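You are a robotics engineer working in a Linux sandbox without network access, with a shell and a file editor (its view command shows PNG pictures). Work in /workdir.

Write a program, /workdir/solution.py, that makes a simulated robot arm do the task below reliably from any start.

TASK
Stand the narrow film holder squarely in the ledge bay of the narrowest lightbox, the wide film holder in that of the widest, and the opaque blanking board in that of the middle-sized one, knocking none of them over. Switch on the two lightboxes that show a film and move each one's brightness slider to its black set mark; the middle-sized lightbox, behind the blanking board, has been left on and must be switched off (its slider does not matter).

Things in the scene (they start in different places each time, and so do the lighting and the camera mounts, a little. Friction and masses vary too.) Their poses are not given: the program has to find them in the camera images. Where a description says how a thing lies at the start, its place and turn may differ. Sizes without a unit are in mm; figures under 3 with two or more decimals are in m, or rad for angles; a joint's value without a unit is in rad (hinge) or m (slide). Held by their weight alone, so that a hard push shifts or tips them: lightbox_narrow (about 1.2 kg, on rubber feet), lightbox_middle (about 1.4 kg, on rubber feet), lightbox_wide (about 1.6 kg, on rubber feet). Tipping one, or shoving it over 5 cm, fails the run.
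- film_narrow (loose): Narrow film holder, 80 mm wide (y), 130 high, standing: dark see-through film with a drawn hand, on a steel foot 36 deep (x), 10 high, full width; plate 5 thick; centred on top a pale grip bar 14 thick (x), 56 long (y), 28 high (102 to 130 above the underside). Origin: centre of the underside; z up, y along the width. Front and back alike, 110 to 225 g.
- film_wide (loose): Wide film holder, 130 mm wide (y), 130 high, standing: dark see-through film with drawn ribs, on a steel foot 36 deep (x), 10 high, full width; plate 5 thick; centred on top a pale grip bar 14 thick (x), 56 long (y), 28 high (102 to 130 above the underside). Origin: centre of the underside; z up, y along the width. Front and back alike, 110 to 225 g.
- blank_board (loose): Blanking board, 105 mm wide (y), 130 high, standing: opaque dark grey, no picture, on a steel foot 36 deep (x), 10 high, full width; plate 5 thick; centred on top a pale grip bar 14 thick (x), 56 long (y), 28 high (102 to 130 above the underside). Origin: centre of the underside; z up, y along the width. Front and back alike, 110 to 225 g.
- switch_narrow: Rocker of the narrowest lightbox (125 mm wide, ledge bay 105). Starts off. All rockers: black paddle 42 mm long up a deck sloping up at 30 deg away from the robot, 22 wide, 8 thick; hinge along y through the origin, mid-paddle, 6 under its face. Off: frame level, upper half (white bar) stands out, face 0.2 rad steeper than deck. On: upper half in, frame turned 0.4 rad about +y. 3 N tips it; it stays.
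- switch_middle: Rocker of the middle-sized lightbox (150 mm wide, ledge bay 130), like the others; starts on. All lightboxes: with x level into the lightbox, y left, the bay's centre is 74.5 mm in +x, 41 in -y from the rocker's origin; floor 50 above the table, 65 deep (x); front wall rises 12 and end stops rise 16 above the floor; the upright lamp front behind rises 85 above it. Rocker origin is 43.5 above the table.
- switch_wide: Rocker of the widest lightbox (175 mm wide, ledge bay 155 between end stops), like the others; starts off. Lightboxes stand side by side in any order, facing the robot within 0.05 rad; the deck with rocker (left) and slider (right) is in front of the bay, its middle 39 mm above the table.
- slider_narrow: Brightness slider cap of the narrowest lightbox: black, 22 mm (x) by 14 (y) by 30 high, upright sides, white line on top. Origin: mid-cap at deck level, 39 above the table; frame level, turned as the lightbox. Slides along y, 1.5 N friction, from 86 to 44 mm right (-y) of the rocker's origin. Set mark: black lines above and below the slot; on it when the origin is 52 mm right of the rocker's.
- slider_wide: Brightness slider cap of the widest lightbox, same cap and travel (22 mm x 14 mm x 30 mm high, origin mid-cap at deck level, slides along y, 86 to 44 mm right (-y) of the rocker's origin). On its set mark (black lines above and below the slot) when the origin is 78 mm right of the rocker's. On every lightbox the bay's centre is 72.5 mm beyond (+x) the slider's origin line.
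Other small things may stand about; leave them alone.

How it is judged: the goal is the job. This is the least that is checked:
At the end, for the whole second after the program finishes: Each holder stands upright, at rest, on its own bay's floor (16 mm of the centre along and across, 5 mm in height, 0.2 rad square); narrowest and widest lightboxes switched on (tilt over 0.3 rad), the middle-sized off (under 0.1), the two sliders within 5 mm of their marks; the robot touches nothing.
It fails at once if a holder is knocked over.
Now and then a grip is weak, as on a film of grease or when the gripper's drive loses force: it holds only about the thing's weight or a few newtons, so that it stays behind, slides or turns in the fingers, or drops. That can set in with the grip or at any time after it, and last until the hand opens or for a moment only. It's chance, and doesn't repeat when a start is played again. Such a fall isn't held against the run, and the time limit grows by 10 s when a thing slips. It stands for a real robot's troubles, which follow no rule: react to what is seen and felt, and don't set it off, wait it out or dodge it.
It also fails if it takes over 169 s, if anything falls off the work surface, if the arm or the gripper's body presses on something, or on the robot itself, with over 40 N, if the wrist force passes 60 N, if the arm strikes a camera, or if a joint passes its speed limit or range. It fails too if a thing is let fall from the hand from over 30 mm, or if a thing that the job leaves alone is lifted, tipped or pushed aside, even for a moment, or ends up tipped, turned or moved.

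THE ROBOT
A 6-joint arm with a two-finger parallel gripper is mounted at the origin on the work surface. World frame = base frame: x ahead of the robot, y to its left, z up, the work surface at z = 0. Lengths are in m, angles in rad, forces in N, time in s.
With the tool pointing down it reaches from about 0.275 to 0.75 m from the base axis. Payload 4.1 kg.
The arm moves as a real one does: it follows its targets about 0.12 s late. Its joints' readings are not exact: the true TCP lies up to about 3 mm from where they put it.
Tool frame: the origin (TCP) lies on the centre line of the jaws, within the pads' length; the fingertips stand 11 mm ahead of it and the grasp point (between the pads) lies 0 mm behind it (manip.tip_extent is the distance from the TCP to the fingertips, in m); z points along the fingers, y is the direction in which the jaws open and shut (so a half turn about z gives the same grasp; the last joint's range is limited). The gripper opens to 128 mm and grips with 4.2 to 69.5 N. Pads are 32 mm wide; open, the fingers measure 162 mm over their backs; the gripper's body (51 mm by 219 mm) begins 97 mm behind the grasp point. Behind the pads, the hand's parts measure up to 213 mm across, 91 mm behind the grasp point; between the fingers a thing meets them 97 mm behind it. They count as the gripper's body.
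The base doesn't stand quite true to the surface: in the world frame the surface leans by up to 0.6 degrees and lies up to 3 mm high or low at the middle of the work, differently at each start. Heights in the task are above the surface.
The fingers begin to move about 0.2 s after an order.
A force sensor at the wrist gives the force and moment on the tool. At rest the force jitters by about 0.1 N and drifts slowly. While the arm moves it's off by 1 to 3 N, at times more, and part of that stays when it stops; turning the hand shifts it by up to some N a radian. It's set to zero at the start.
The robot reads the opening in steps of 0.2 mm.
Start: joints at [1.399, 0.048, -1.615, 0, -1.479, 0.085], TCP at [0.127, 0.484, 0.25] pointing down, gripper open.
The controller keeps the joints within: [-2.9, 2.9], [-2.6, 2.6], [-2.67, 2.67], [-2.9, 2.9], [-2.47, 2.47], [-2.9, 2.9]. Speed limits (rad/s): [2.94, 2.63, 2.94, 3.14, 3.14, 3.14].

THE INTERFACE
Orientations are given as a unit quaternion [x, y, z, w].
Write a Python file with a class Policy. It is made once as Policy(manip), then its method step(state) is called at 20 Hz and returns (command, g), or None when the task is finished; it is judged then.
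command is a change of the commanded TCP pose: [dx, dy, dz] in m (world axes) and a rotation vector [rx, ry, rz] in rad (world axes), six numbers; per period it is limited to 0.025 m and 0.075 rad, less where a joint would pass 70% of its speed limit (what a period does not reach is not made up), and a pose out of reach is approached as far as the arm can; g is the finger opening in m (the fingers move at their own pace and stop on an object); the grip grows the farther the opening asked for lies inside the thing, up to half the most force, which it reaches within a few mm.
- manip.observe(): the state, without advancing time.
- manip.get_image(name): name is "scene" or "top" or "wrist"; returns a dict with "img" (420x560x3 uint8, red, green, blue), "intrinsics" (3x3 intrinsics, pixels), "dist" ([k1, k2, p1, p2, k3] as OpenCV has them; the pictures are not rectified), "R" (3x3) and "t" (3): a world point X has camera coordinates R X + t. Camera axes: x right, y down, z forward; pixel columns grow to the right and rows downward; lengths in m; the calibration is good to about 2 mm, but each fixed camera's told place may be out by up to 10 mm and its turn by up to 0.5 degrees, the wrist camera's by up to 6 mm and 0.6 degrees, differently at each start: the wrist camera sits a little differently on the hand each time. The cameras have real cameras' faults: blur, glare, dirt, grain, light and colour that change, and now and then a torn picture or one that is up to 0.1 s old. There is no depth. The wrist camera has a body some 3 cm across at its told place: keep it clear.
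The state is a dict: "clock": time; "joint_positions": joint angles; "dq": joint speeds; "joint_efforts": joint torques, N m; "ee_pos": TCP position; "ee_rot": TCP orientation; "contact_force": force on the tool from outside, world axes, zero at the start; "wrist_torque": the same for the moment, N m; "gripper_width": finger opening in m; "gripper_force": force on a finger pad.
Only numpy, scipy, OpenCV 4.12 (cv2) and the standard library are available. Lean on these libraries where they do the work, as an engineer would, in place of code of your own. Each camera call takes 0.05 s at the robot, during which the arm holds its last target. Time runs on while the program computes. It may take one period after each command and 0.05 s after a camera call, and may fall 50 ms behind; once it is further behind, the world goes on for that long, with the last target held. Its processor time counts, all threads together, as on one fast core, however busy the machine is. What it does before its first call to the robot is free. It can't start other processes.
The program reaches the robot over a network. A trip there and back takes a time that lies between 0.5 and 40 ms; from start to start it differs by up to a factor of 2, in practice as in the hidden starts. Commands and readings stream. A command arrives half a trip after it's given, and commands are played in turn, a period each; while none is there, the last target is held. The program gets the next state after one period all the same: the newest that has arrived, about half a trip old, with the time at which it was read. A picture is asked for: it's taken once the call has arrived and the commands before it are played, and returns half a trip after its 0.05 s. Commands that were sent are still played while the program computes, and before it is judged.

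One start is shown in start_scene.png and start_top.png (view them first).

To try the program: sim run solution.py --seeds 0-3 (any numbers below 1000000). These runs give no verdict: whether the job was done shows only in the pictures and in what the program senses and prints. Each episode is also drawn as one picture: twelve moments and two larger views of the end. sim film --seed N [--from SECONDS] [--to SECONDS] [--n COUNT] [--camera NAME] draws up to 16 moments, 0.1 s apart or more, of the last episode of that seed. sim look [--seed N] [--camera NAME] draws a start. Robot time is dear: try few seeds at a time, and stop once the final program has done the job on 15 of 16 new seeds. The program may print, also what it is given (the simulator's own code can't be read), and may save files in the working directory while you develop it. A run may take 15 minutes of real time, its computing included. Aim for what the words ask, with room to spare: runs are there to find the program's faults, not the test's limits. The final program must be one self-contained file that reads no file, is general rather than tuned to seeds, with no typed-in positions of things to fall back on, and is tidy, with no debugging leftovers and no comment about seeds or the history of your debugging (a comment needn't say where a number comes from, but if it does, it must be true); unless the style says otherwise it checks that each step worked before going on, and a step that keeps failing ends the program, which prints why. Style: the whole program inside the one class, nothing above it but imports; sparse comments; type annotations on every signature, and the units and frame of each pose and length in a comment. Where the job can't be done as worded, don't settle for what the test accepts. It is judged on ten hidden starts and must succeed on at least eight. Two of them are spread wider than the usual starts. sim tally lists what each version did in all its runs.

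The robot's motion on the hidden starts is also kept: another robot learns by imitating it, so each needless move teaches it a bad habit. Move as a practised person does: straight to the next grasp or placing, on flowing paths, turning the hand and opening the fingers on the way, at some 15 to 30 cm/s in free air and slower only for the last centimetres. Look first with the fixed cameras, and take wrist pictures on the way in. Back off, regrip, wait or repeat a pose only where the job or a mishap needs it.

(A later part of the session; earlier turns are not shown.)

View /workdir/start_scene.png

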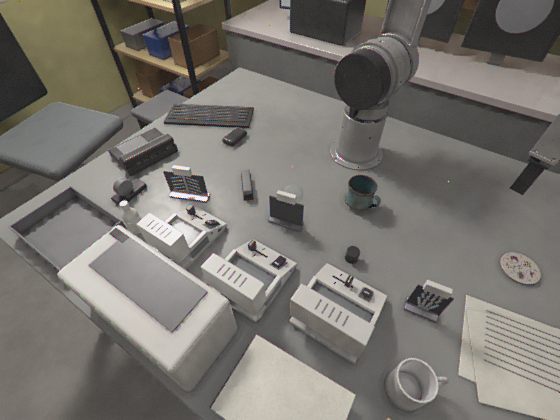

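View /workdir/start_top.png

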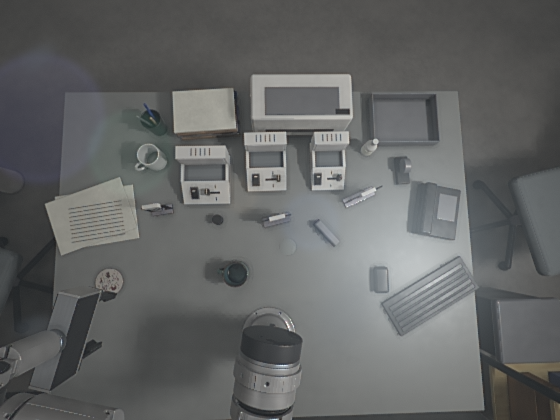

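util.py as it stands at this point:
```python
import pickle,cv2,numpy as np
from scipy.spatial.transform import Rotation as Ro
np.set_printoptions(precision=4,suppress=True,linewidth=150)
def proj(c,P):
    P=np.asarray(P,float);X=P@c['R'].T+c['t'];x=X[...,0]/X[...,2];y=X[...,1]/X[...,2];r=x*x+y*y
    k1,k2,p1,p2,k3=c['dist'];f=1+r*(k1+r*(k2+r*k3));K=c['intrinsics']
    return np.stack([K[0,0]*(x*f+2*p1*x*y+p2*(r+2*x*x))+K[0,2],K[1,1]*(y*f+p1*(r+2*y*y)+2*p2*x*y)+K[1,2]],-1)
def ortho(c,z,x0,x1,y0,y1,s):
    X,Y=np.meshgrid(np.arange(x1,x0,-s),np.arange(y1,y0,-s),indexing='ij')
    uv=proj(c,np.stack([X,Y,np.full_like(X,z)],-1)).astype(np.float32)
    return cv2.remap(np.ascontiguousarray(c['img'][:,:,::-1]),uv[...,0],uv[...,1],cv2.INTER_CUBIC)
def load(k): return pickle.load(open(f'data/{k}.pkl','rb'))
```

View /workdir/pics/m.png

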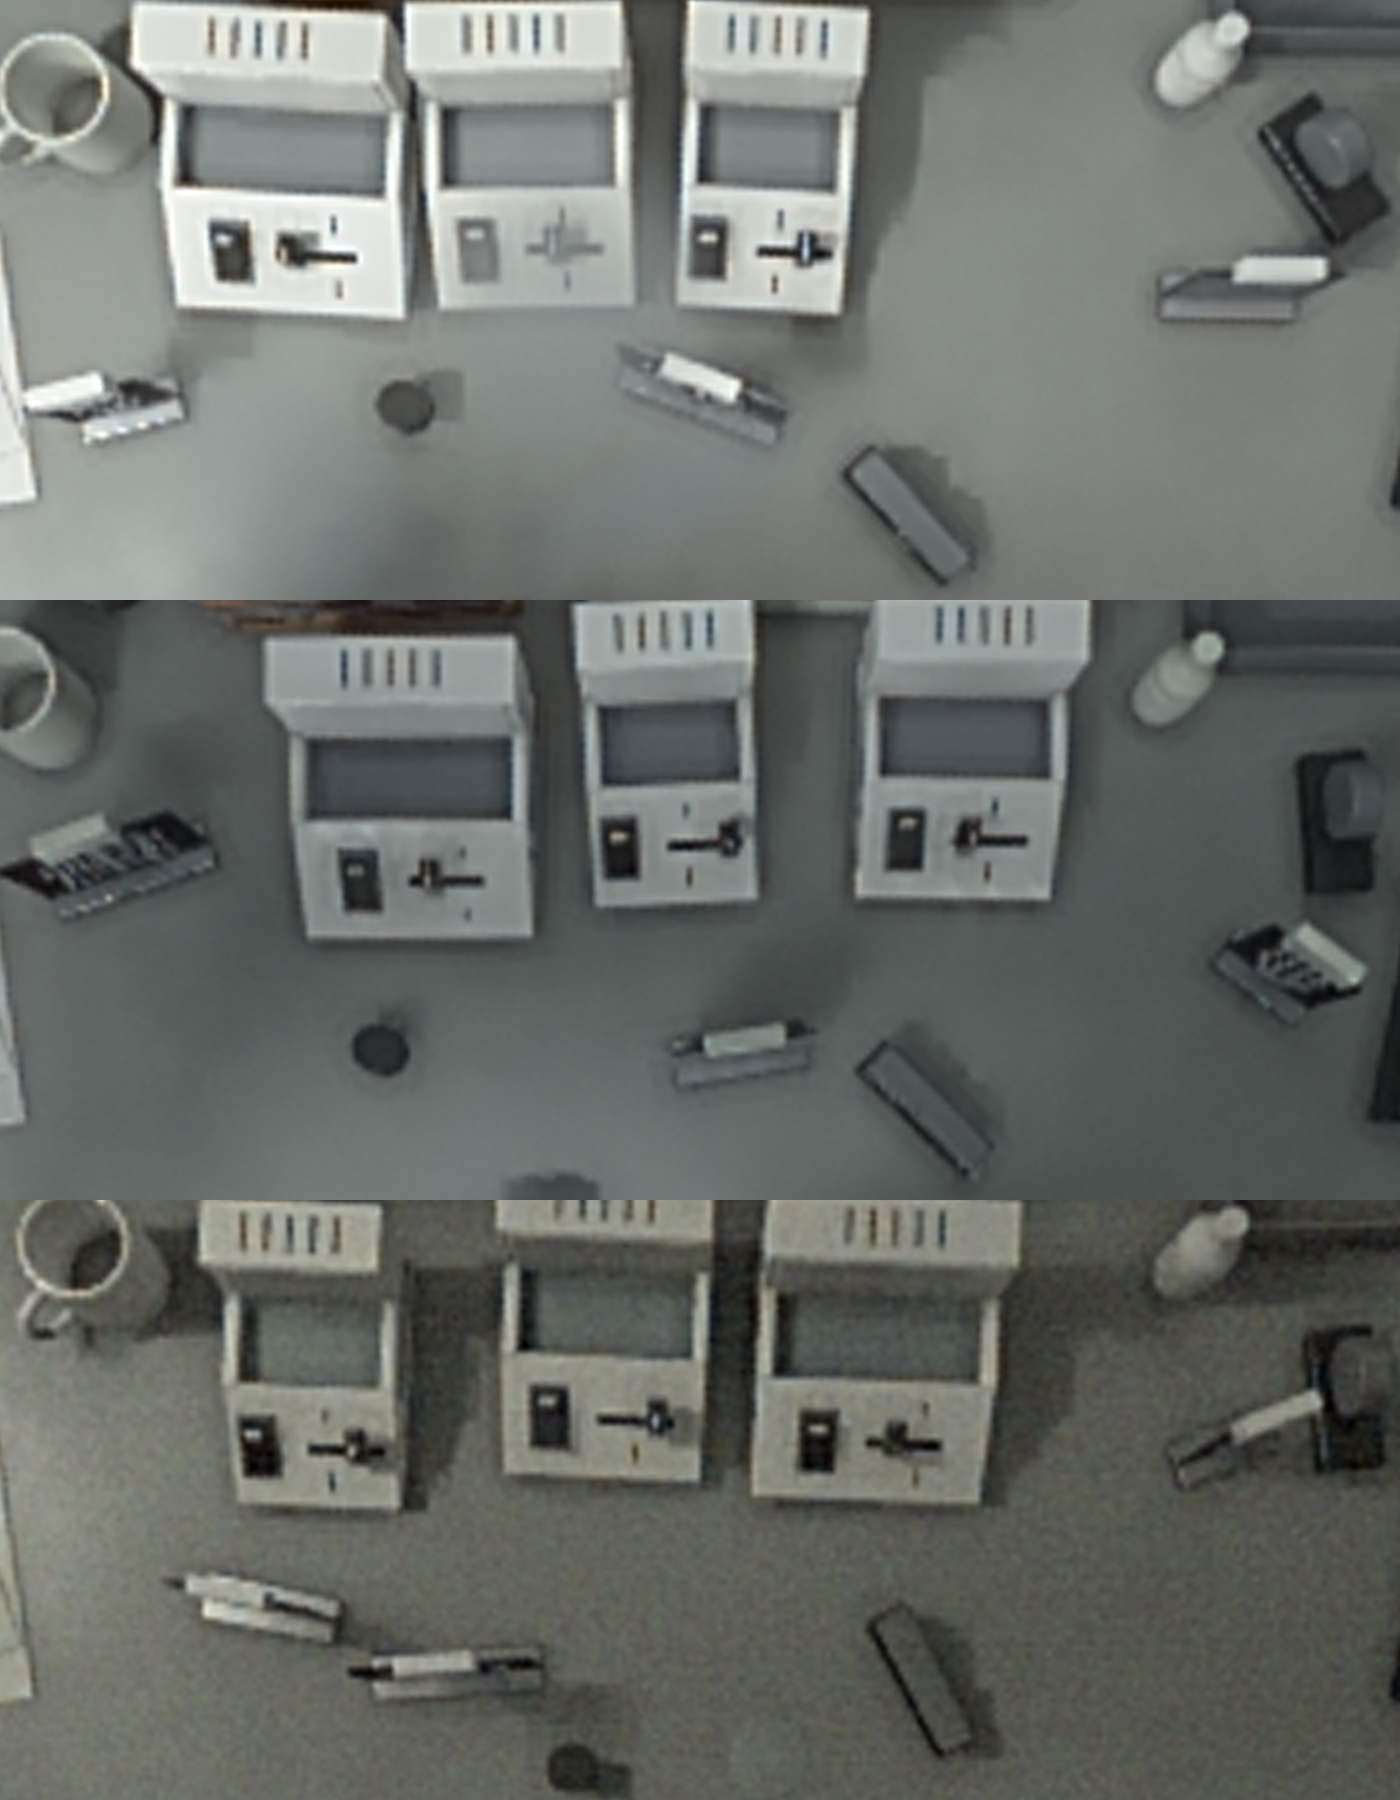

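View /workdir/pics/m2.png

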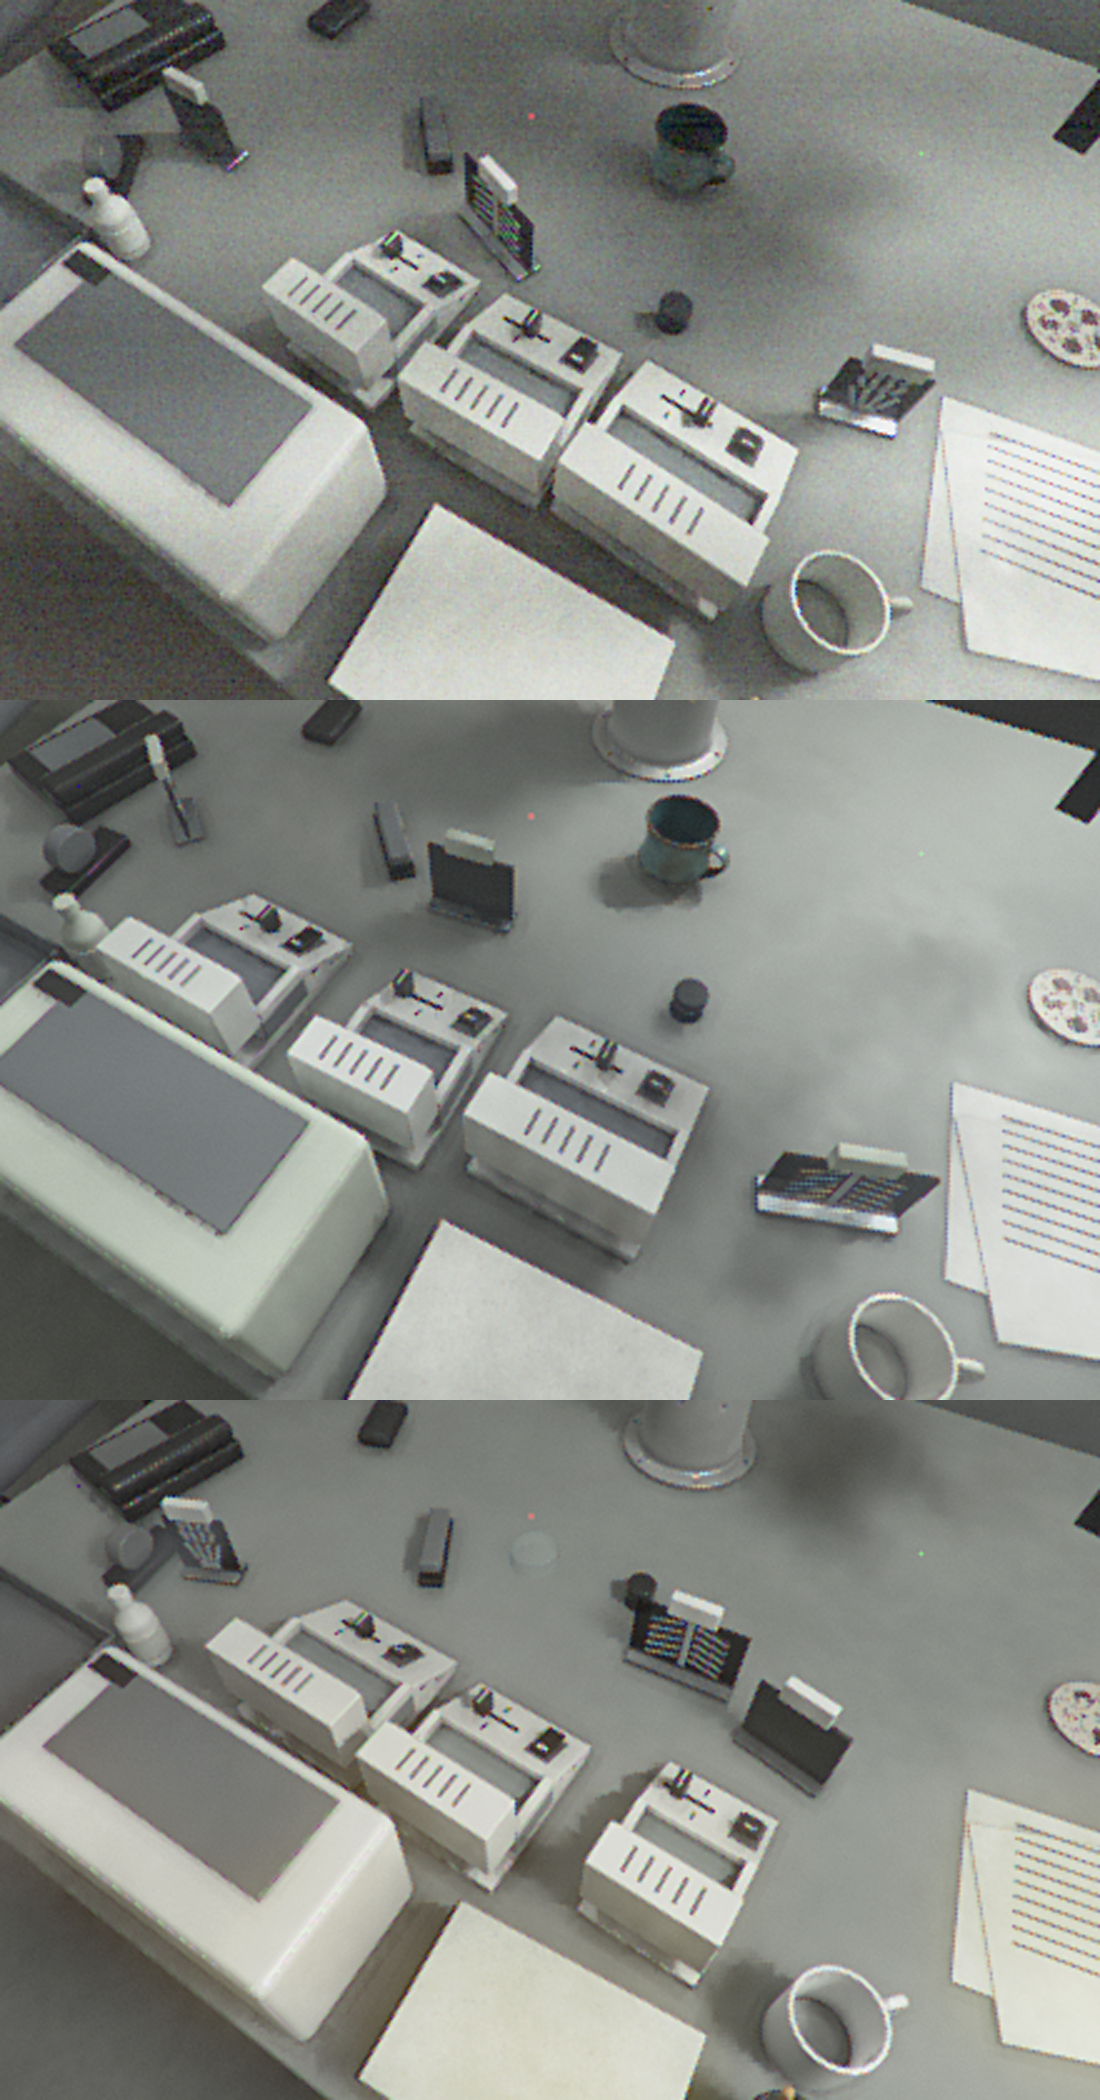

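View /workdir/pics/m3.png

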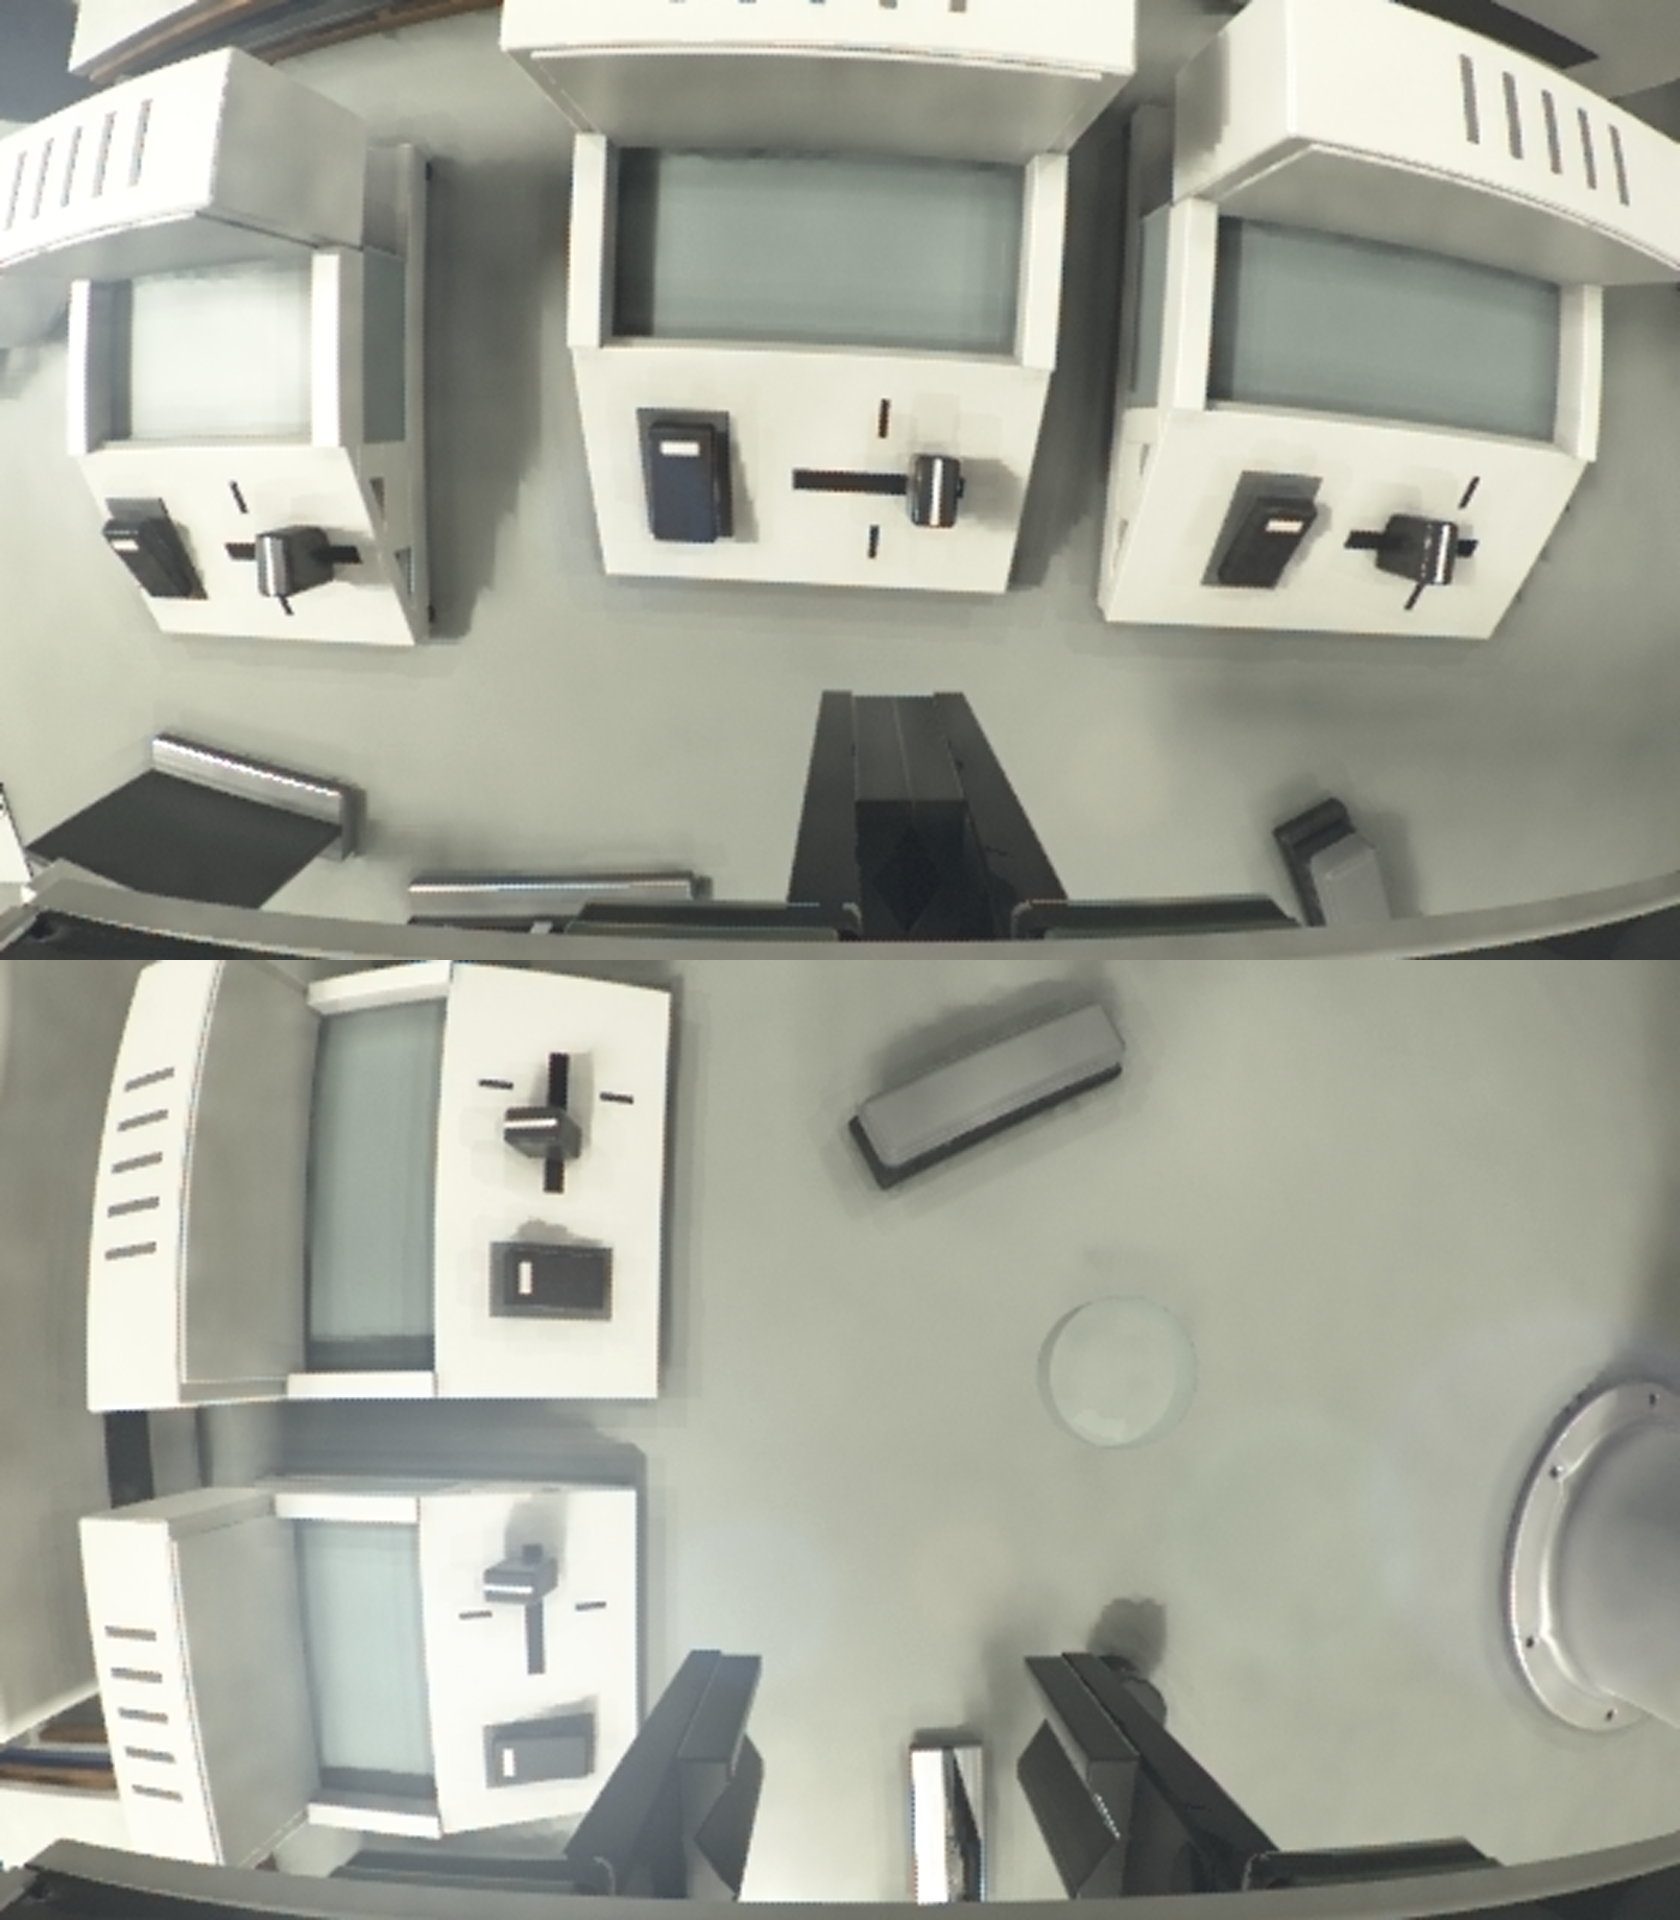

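```bash
cd /workdir; cat > v2.py <<'E'
from util import *
L,_=load('a2');W=[l for l in L if l['tag']=='rest']
def back(c,uv,f):
    n=cv2.undistortPointsIter(np.array([[uv]],float),c['intrinsics'],c['dist'],None,None,(3,50,1e-9))[0,0]
    d=c['R'].T@np.r_[n,1];C=-c['R'].T@c['t'];t=(f-C[2])/d[2];return C+t*d
c=W[2]
q=[back(c,np.array(p)/3-1/3,.066) for p in [(605,134),(1035,153),(1022,368),(600,347)]]
print(np.array(q)); ctr=np.mean(q,0); d=q[1]-q[0]; yaw=np.arctan2(d[0],-d[1]);print(ctr,yaw)
R=Ro.from_euler('z',yaw).as_matrix();o=np.r_[ctr[:2],0]
s=.00025
def rect(c,zf,x0,x1):
    X,Y=np.meshgrid(np.arange(x1,x0,-s),np.arange(.09,-.09,-s),indexing='ij')
    uv=proj(c,np.stack([X,Y,zf(X)],-1)@R.T+o).astype(np.float32)
    im=cv2.remap(np.ascontiguousarray(c['img'][:,:,::-1]),uv[...,0],uv[...,1],cv2.INTER_CUBIC)
    for x in np.arange(x1,x0,-.01):
        r=int(round((x1-x)/s));im[r,::4]=(0,0,255);cv2.putText(im,'%d'%round(x*1000),(0,r),0,.4,(255,0,0))
    for y in np.arange(.09,-.09,-.01):
        r=int(round((.09-y)/s))%720;im[::4,r]=(0,0,255);cv2.putText(im,'%d'%round(y*1000),(r,10),0,.4,(255,0,0))
    return im
cols=[]
for c in (W[2],W[5],W[3]):
    cols.append(np.vstack([rect(c,lambda X:X*0+.135,.02,.1),rect(c,lambda X:X*0+.066,-.05,.04),rect(c,lambda X:.039+(X+.0725)*.57735,-.13,-.03)]))
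cv2.imwrite('pics/m.png',np.hstack(cols))
# fingers
out=[]
for k in range(3):
    L,_=load(f'a{k}');W=[l for l in L if l['tag']=='rest']
    out.append(np.hstack([cv2.resize((255*(W[i]['img'][215:320,200:400,::-1]/255)**.6).astype(np.uint8),None,fx=5,fy=5,interpolation=cv2.INTER_CUBIC) for i in (2,1)]))
cv2.imwrite('pics/m2.png',np.vstack(out))
E
python3 v2.py
```

View /workdir/pics/m.png

View /workdir/pics/m2.png

```text
[[ 0.6789  0.101   0.066 ]
 [ 0.6724 -0.028   0.066 ]
 [ 0.6075 -0.0248  0.066 ]
 [ 0.6143  0.1033  0.066 ]]
[0.6433 0.0379 0.066 ] -0.050534575505230564
```

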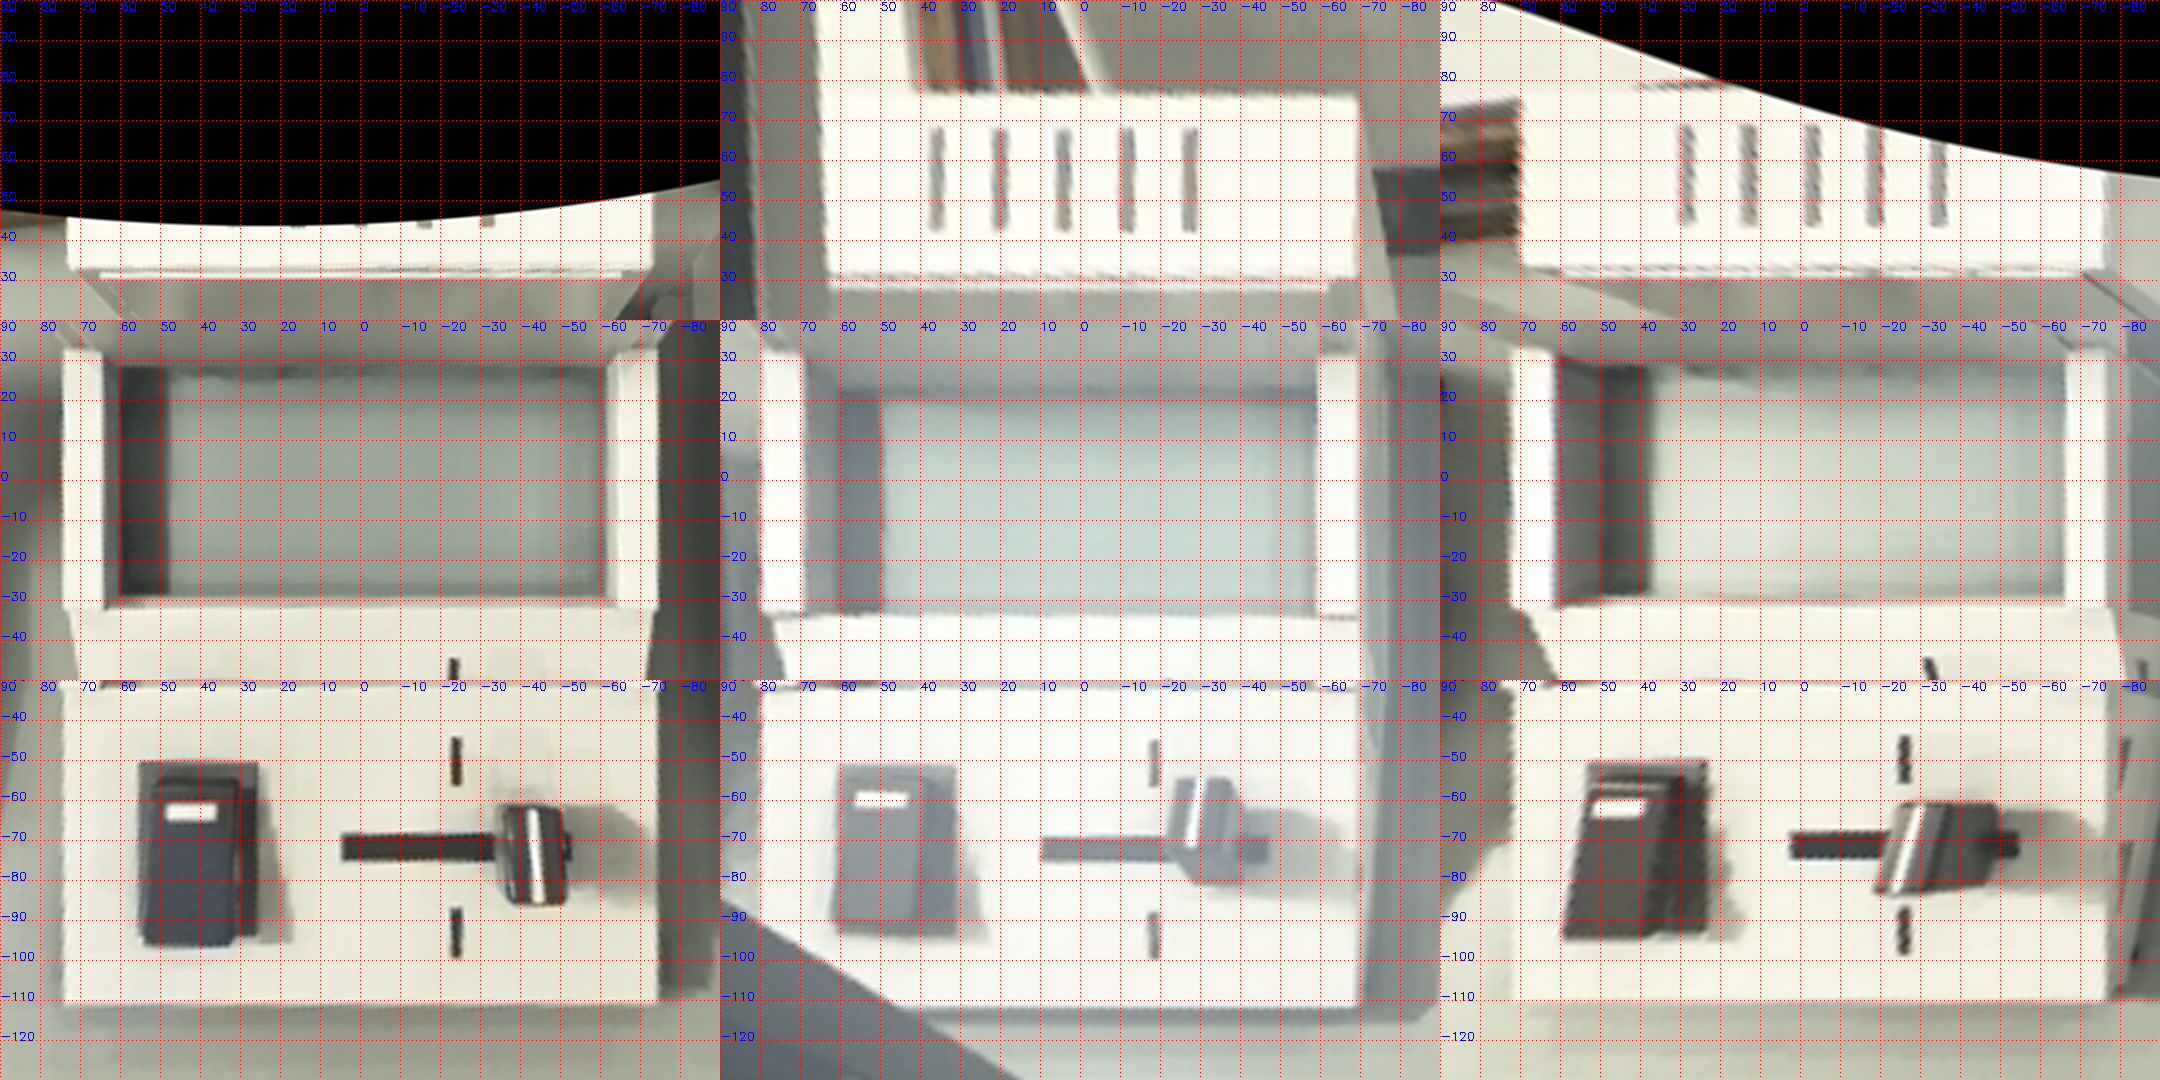

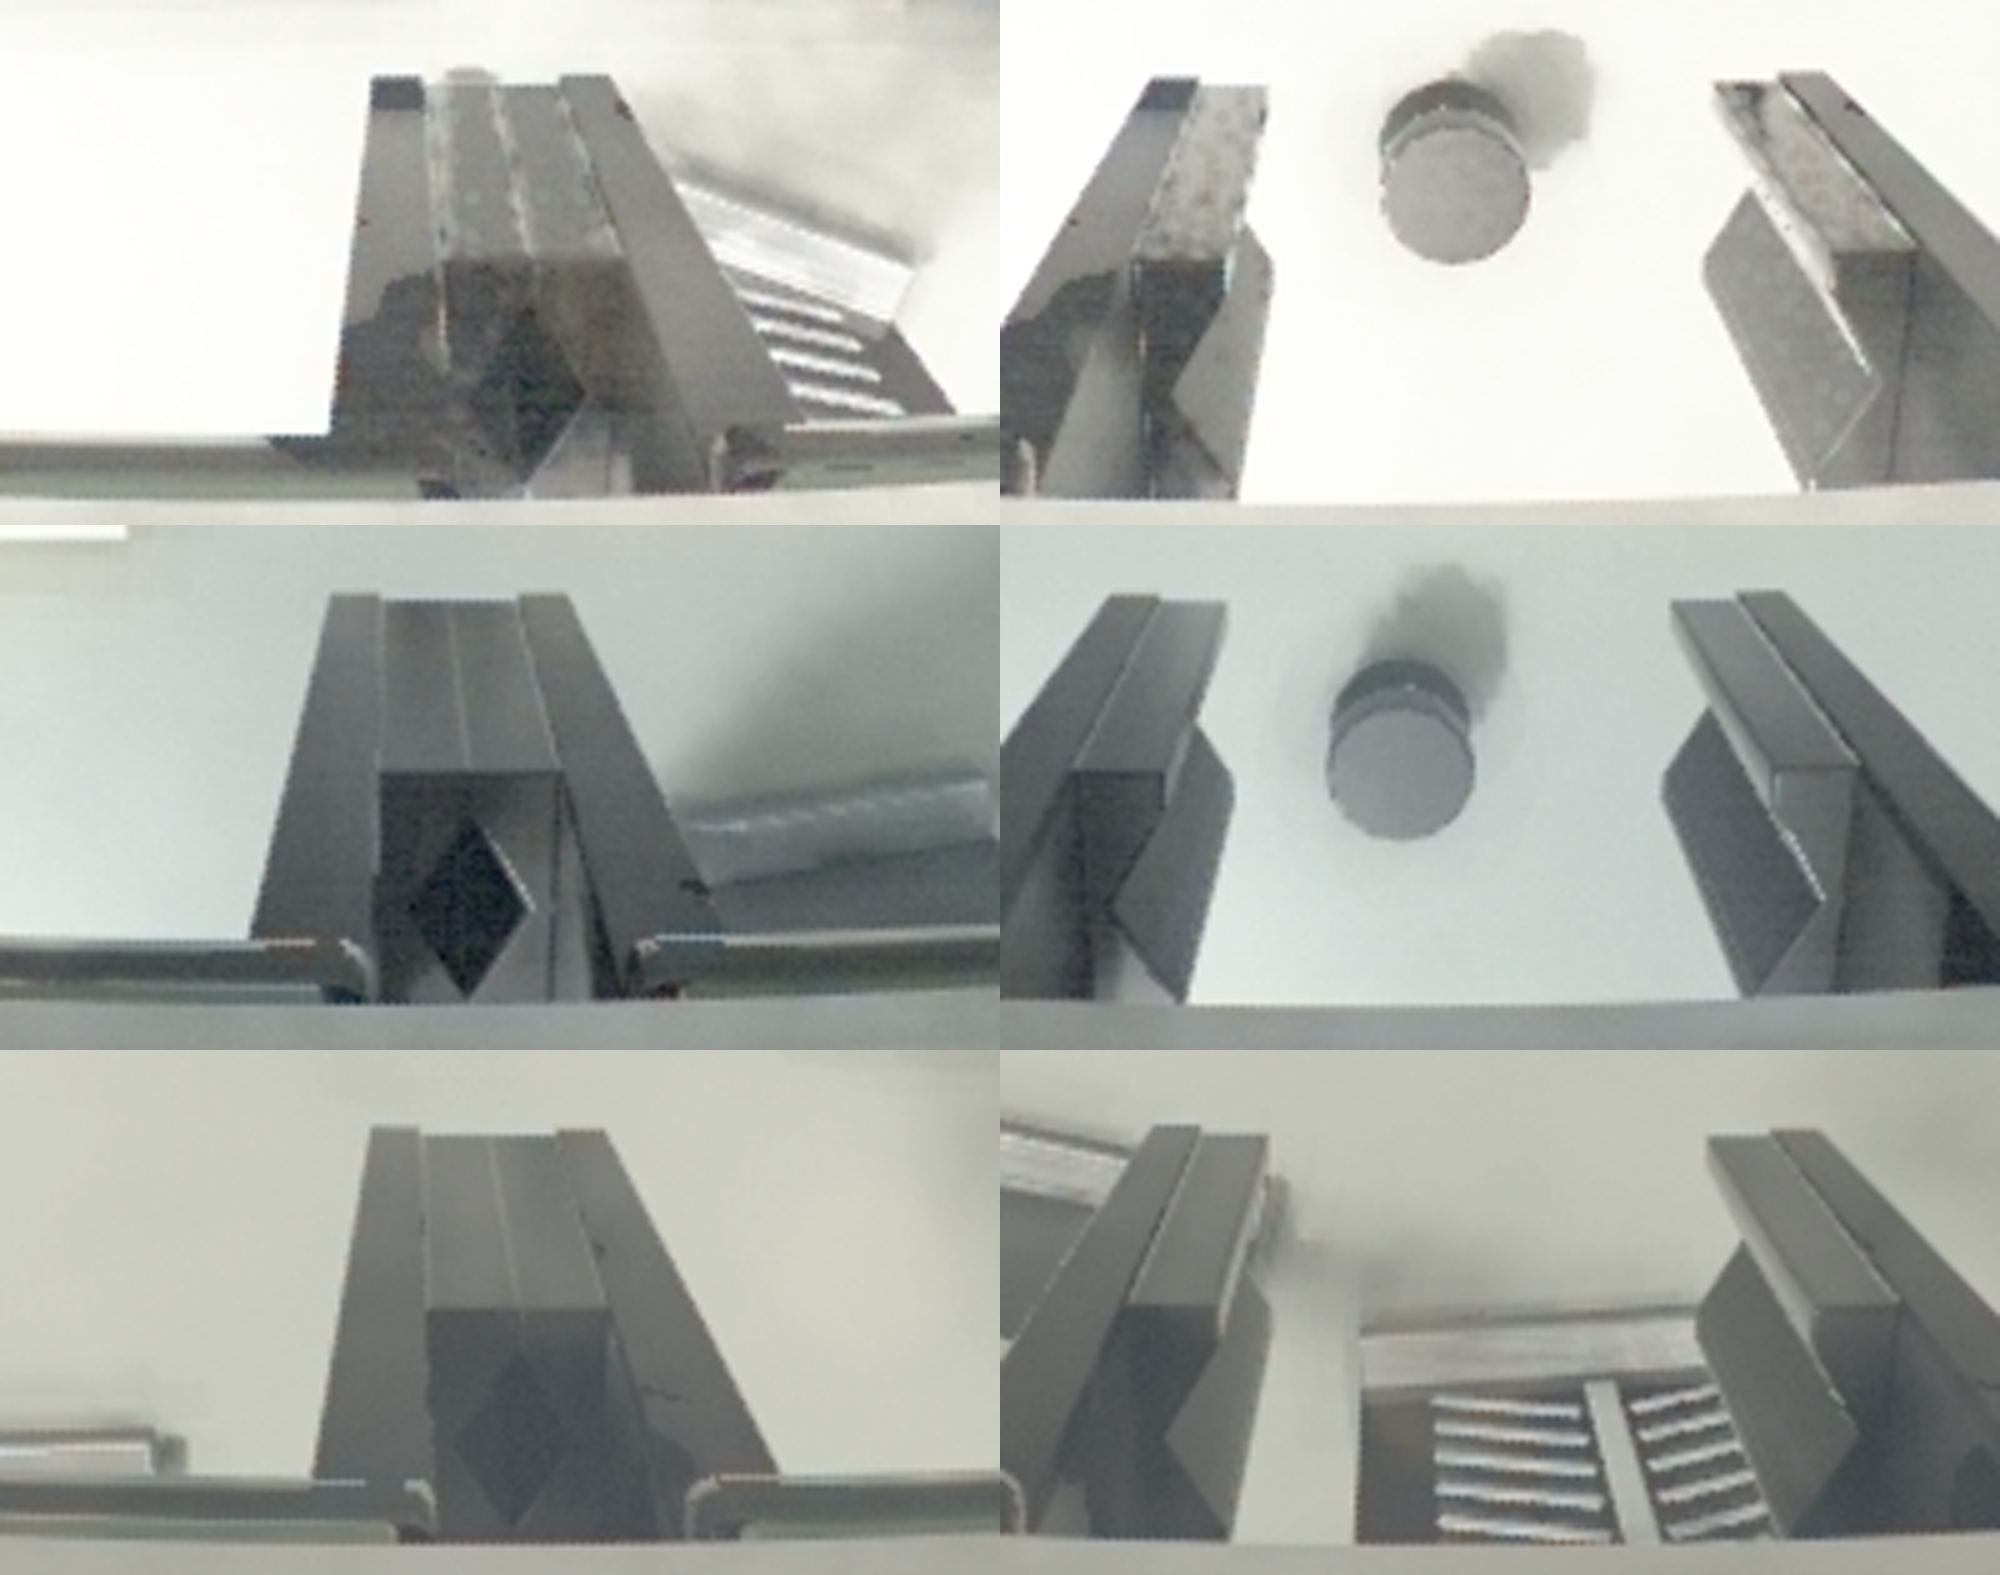

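```bash
cd /workdir; cat > v3.py <<'E'
from util import *
out=[]
for k,i,u,v in [(1,0,315,80),(1,1,110,150),(1,4,240,85),(1,5,295,140),(2,4,175,135),(2,0,335,210),(0,4,200,130),(0,0,255,165),(0,5,275,175)]:
    L,_=load(f'a{k}');W=[l for l in L if l['tag']=='rest']
    out.append(cv2.resize(W[i]['img'][v-60:v+60,u-75:u+75,::-1],None,fx=4,fy=4,interpolation=cv2.INTER_CUBIC))
cv2.imwrite('pics/m.png',np.vstack([np.hstack(out[i:i+3]) for i in (0,3,6)]))
E
python3 v3.py; cat > probe2.py <<'E'
import numpy as np, pickle, glob
class Policy:
    def __init__(s,m): s.m=m
    def step(s,st):
        L=[dict(s.m.get_image(n),name=n,st=st,tag='start') for n in ['top','scene']*3+['wrist']]
        k=len(glob.glob('data/s*.pkl'))
        pickle.dump((L,[]),open(f'data/s{k}.pkl','wb'))
E
for s in 3 4 5 6 7 8 9 10 11 12 13 14; do sim run probe2.py --seeds $s | head -1; done
```

View /workdir/pics/m.png

```text
seed 3: ran (1.67 s)
seed 4: ran (1.66 s)
seed 5: ran (1.66 s)
seed 6: ran (1.67 s)
seed 7: ran (1.66 s)
seed 8: ran (1.66 s)
seed 9: ran (1.67 s)
seed 10: ran (1.67 s)
seed 11: ran (1.67 s)
seed 12: ran (1.67 s)
seed 13: ran (1.67 s)
seed 14: ran (1.66 s)
```

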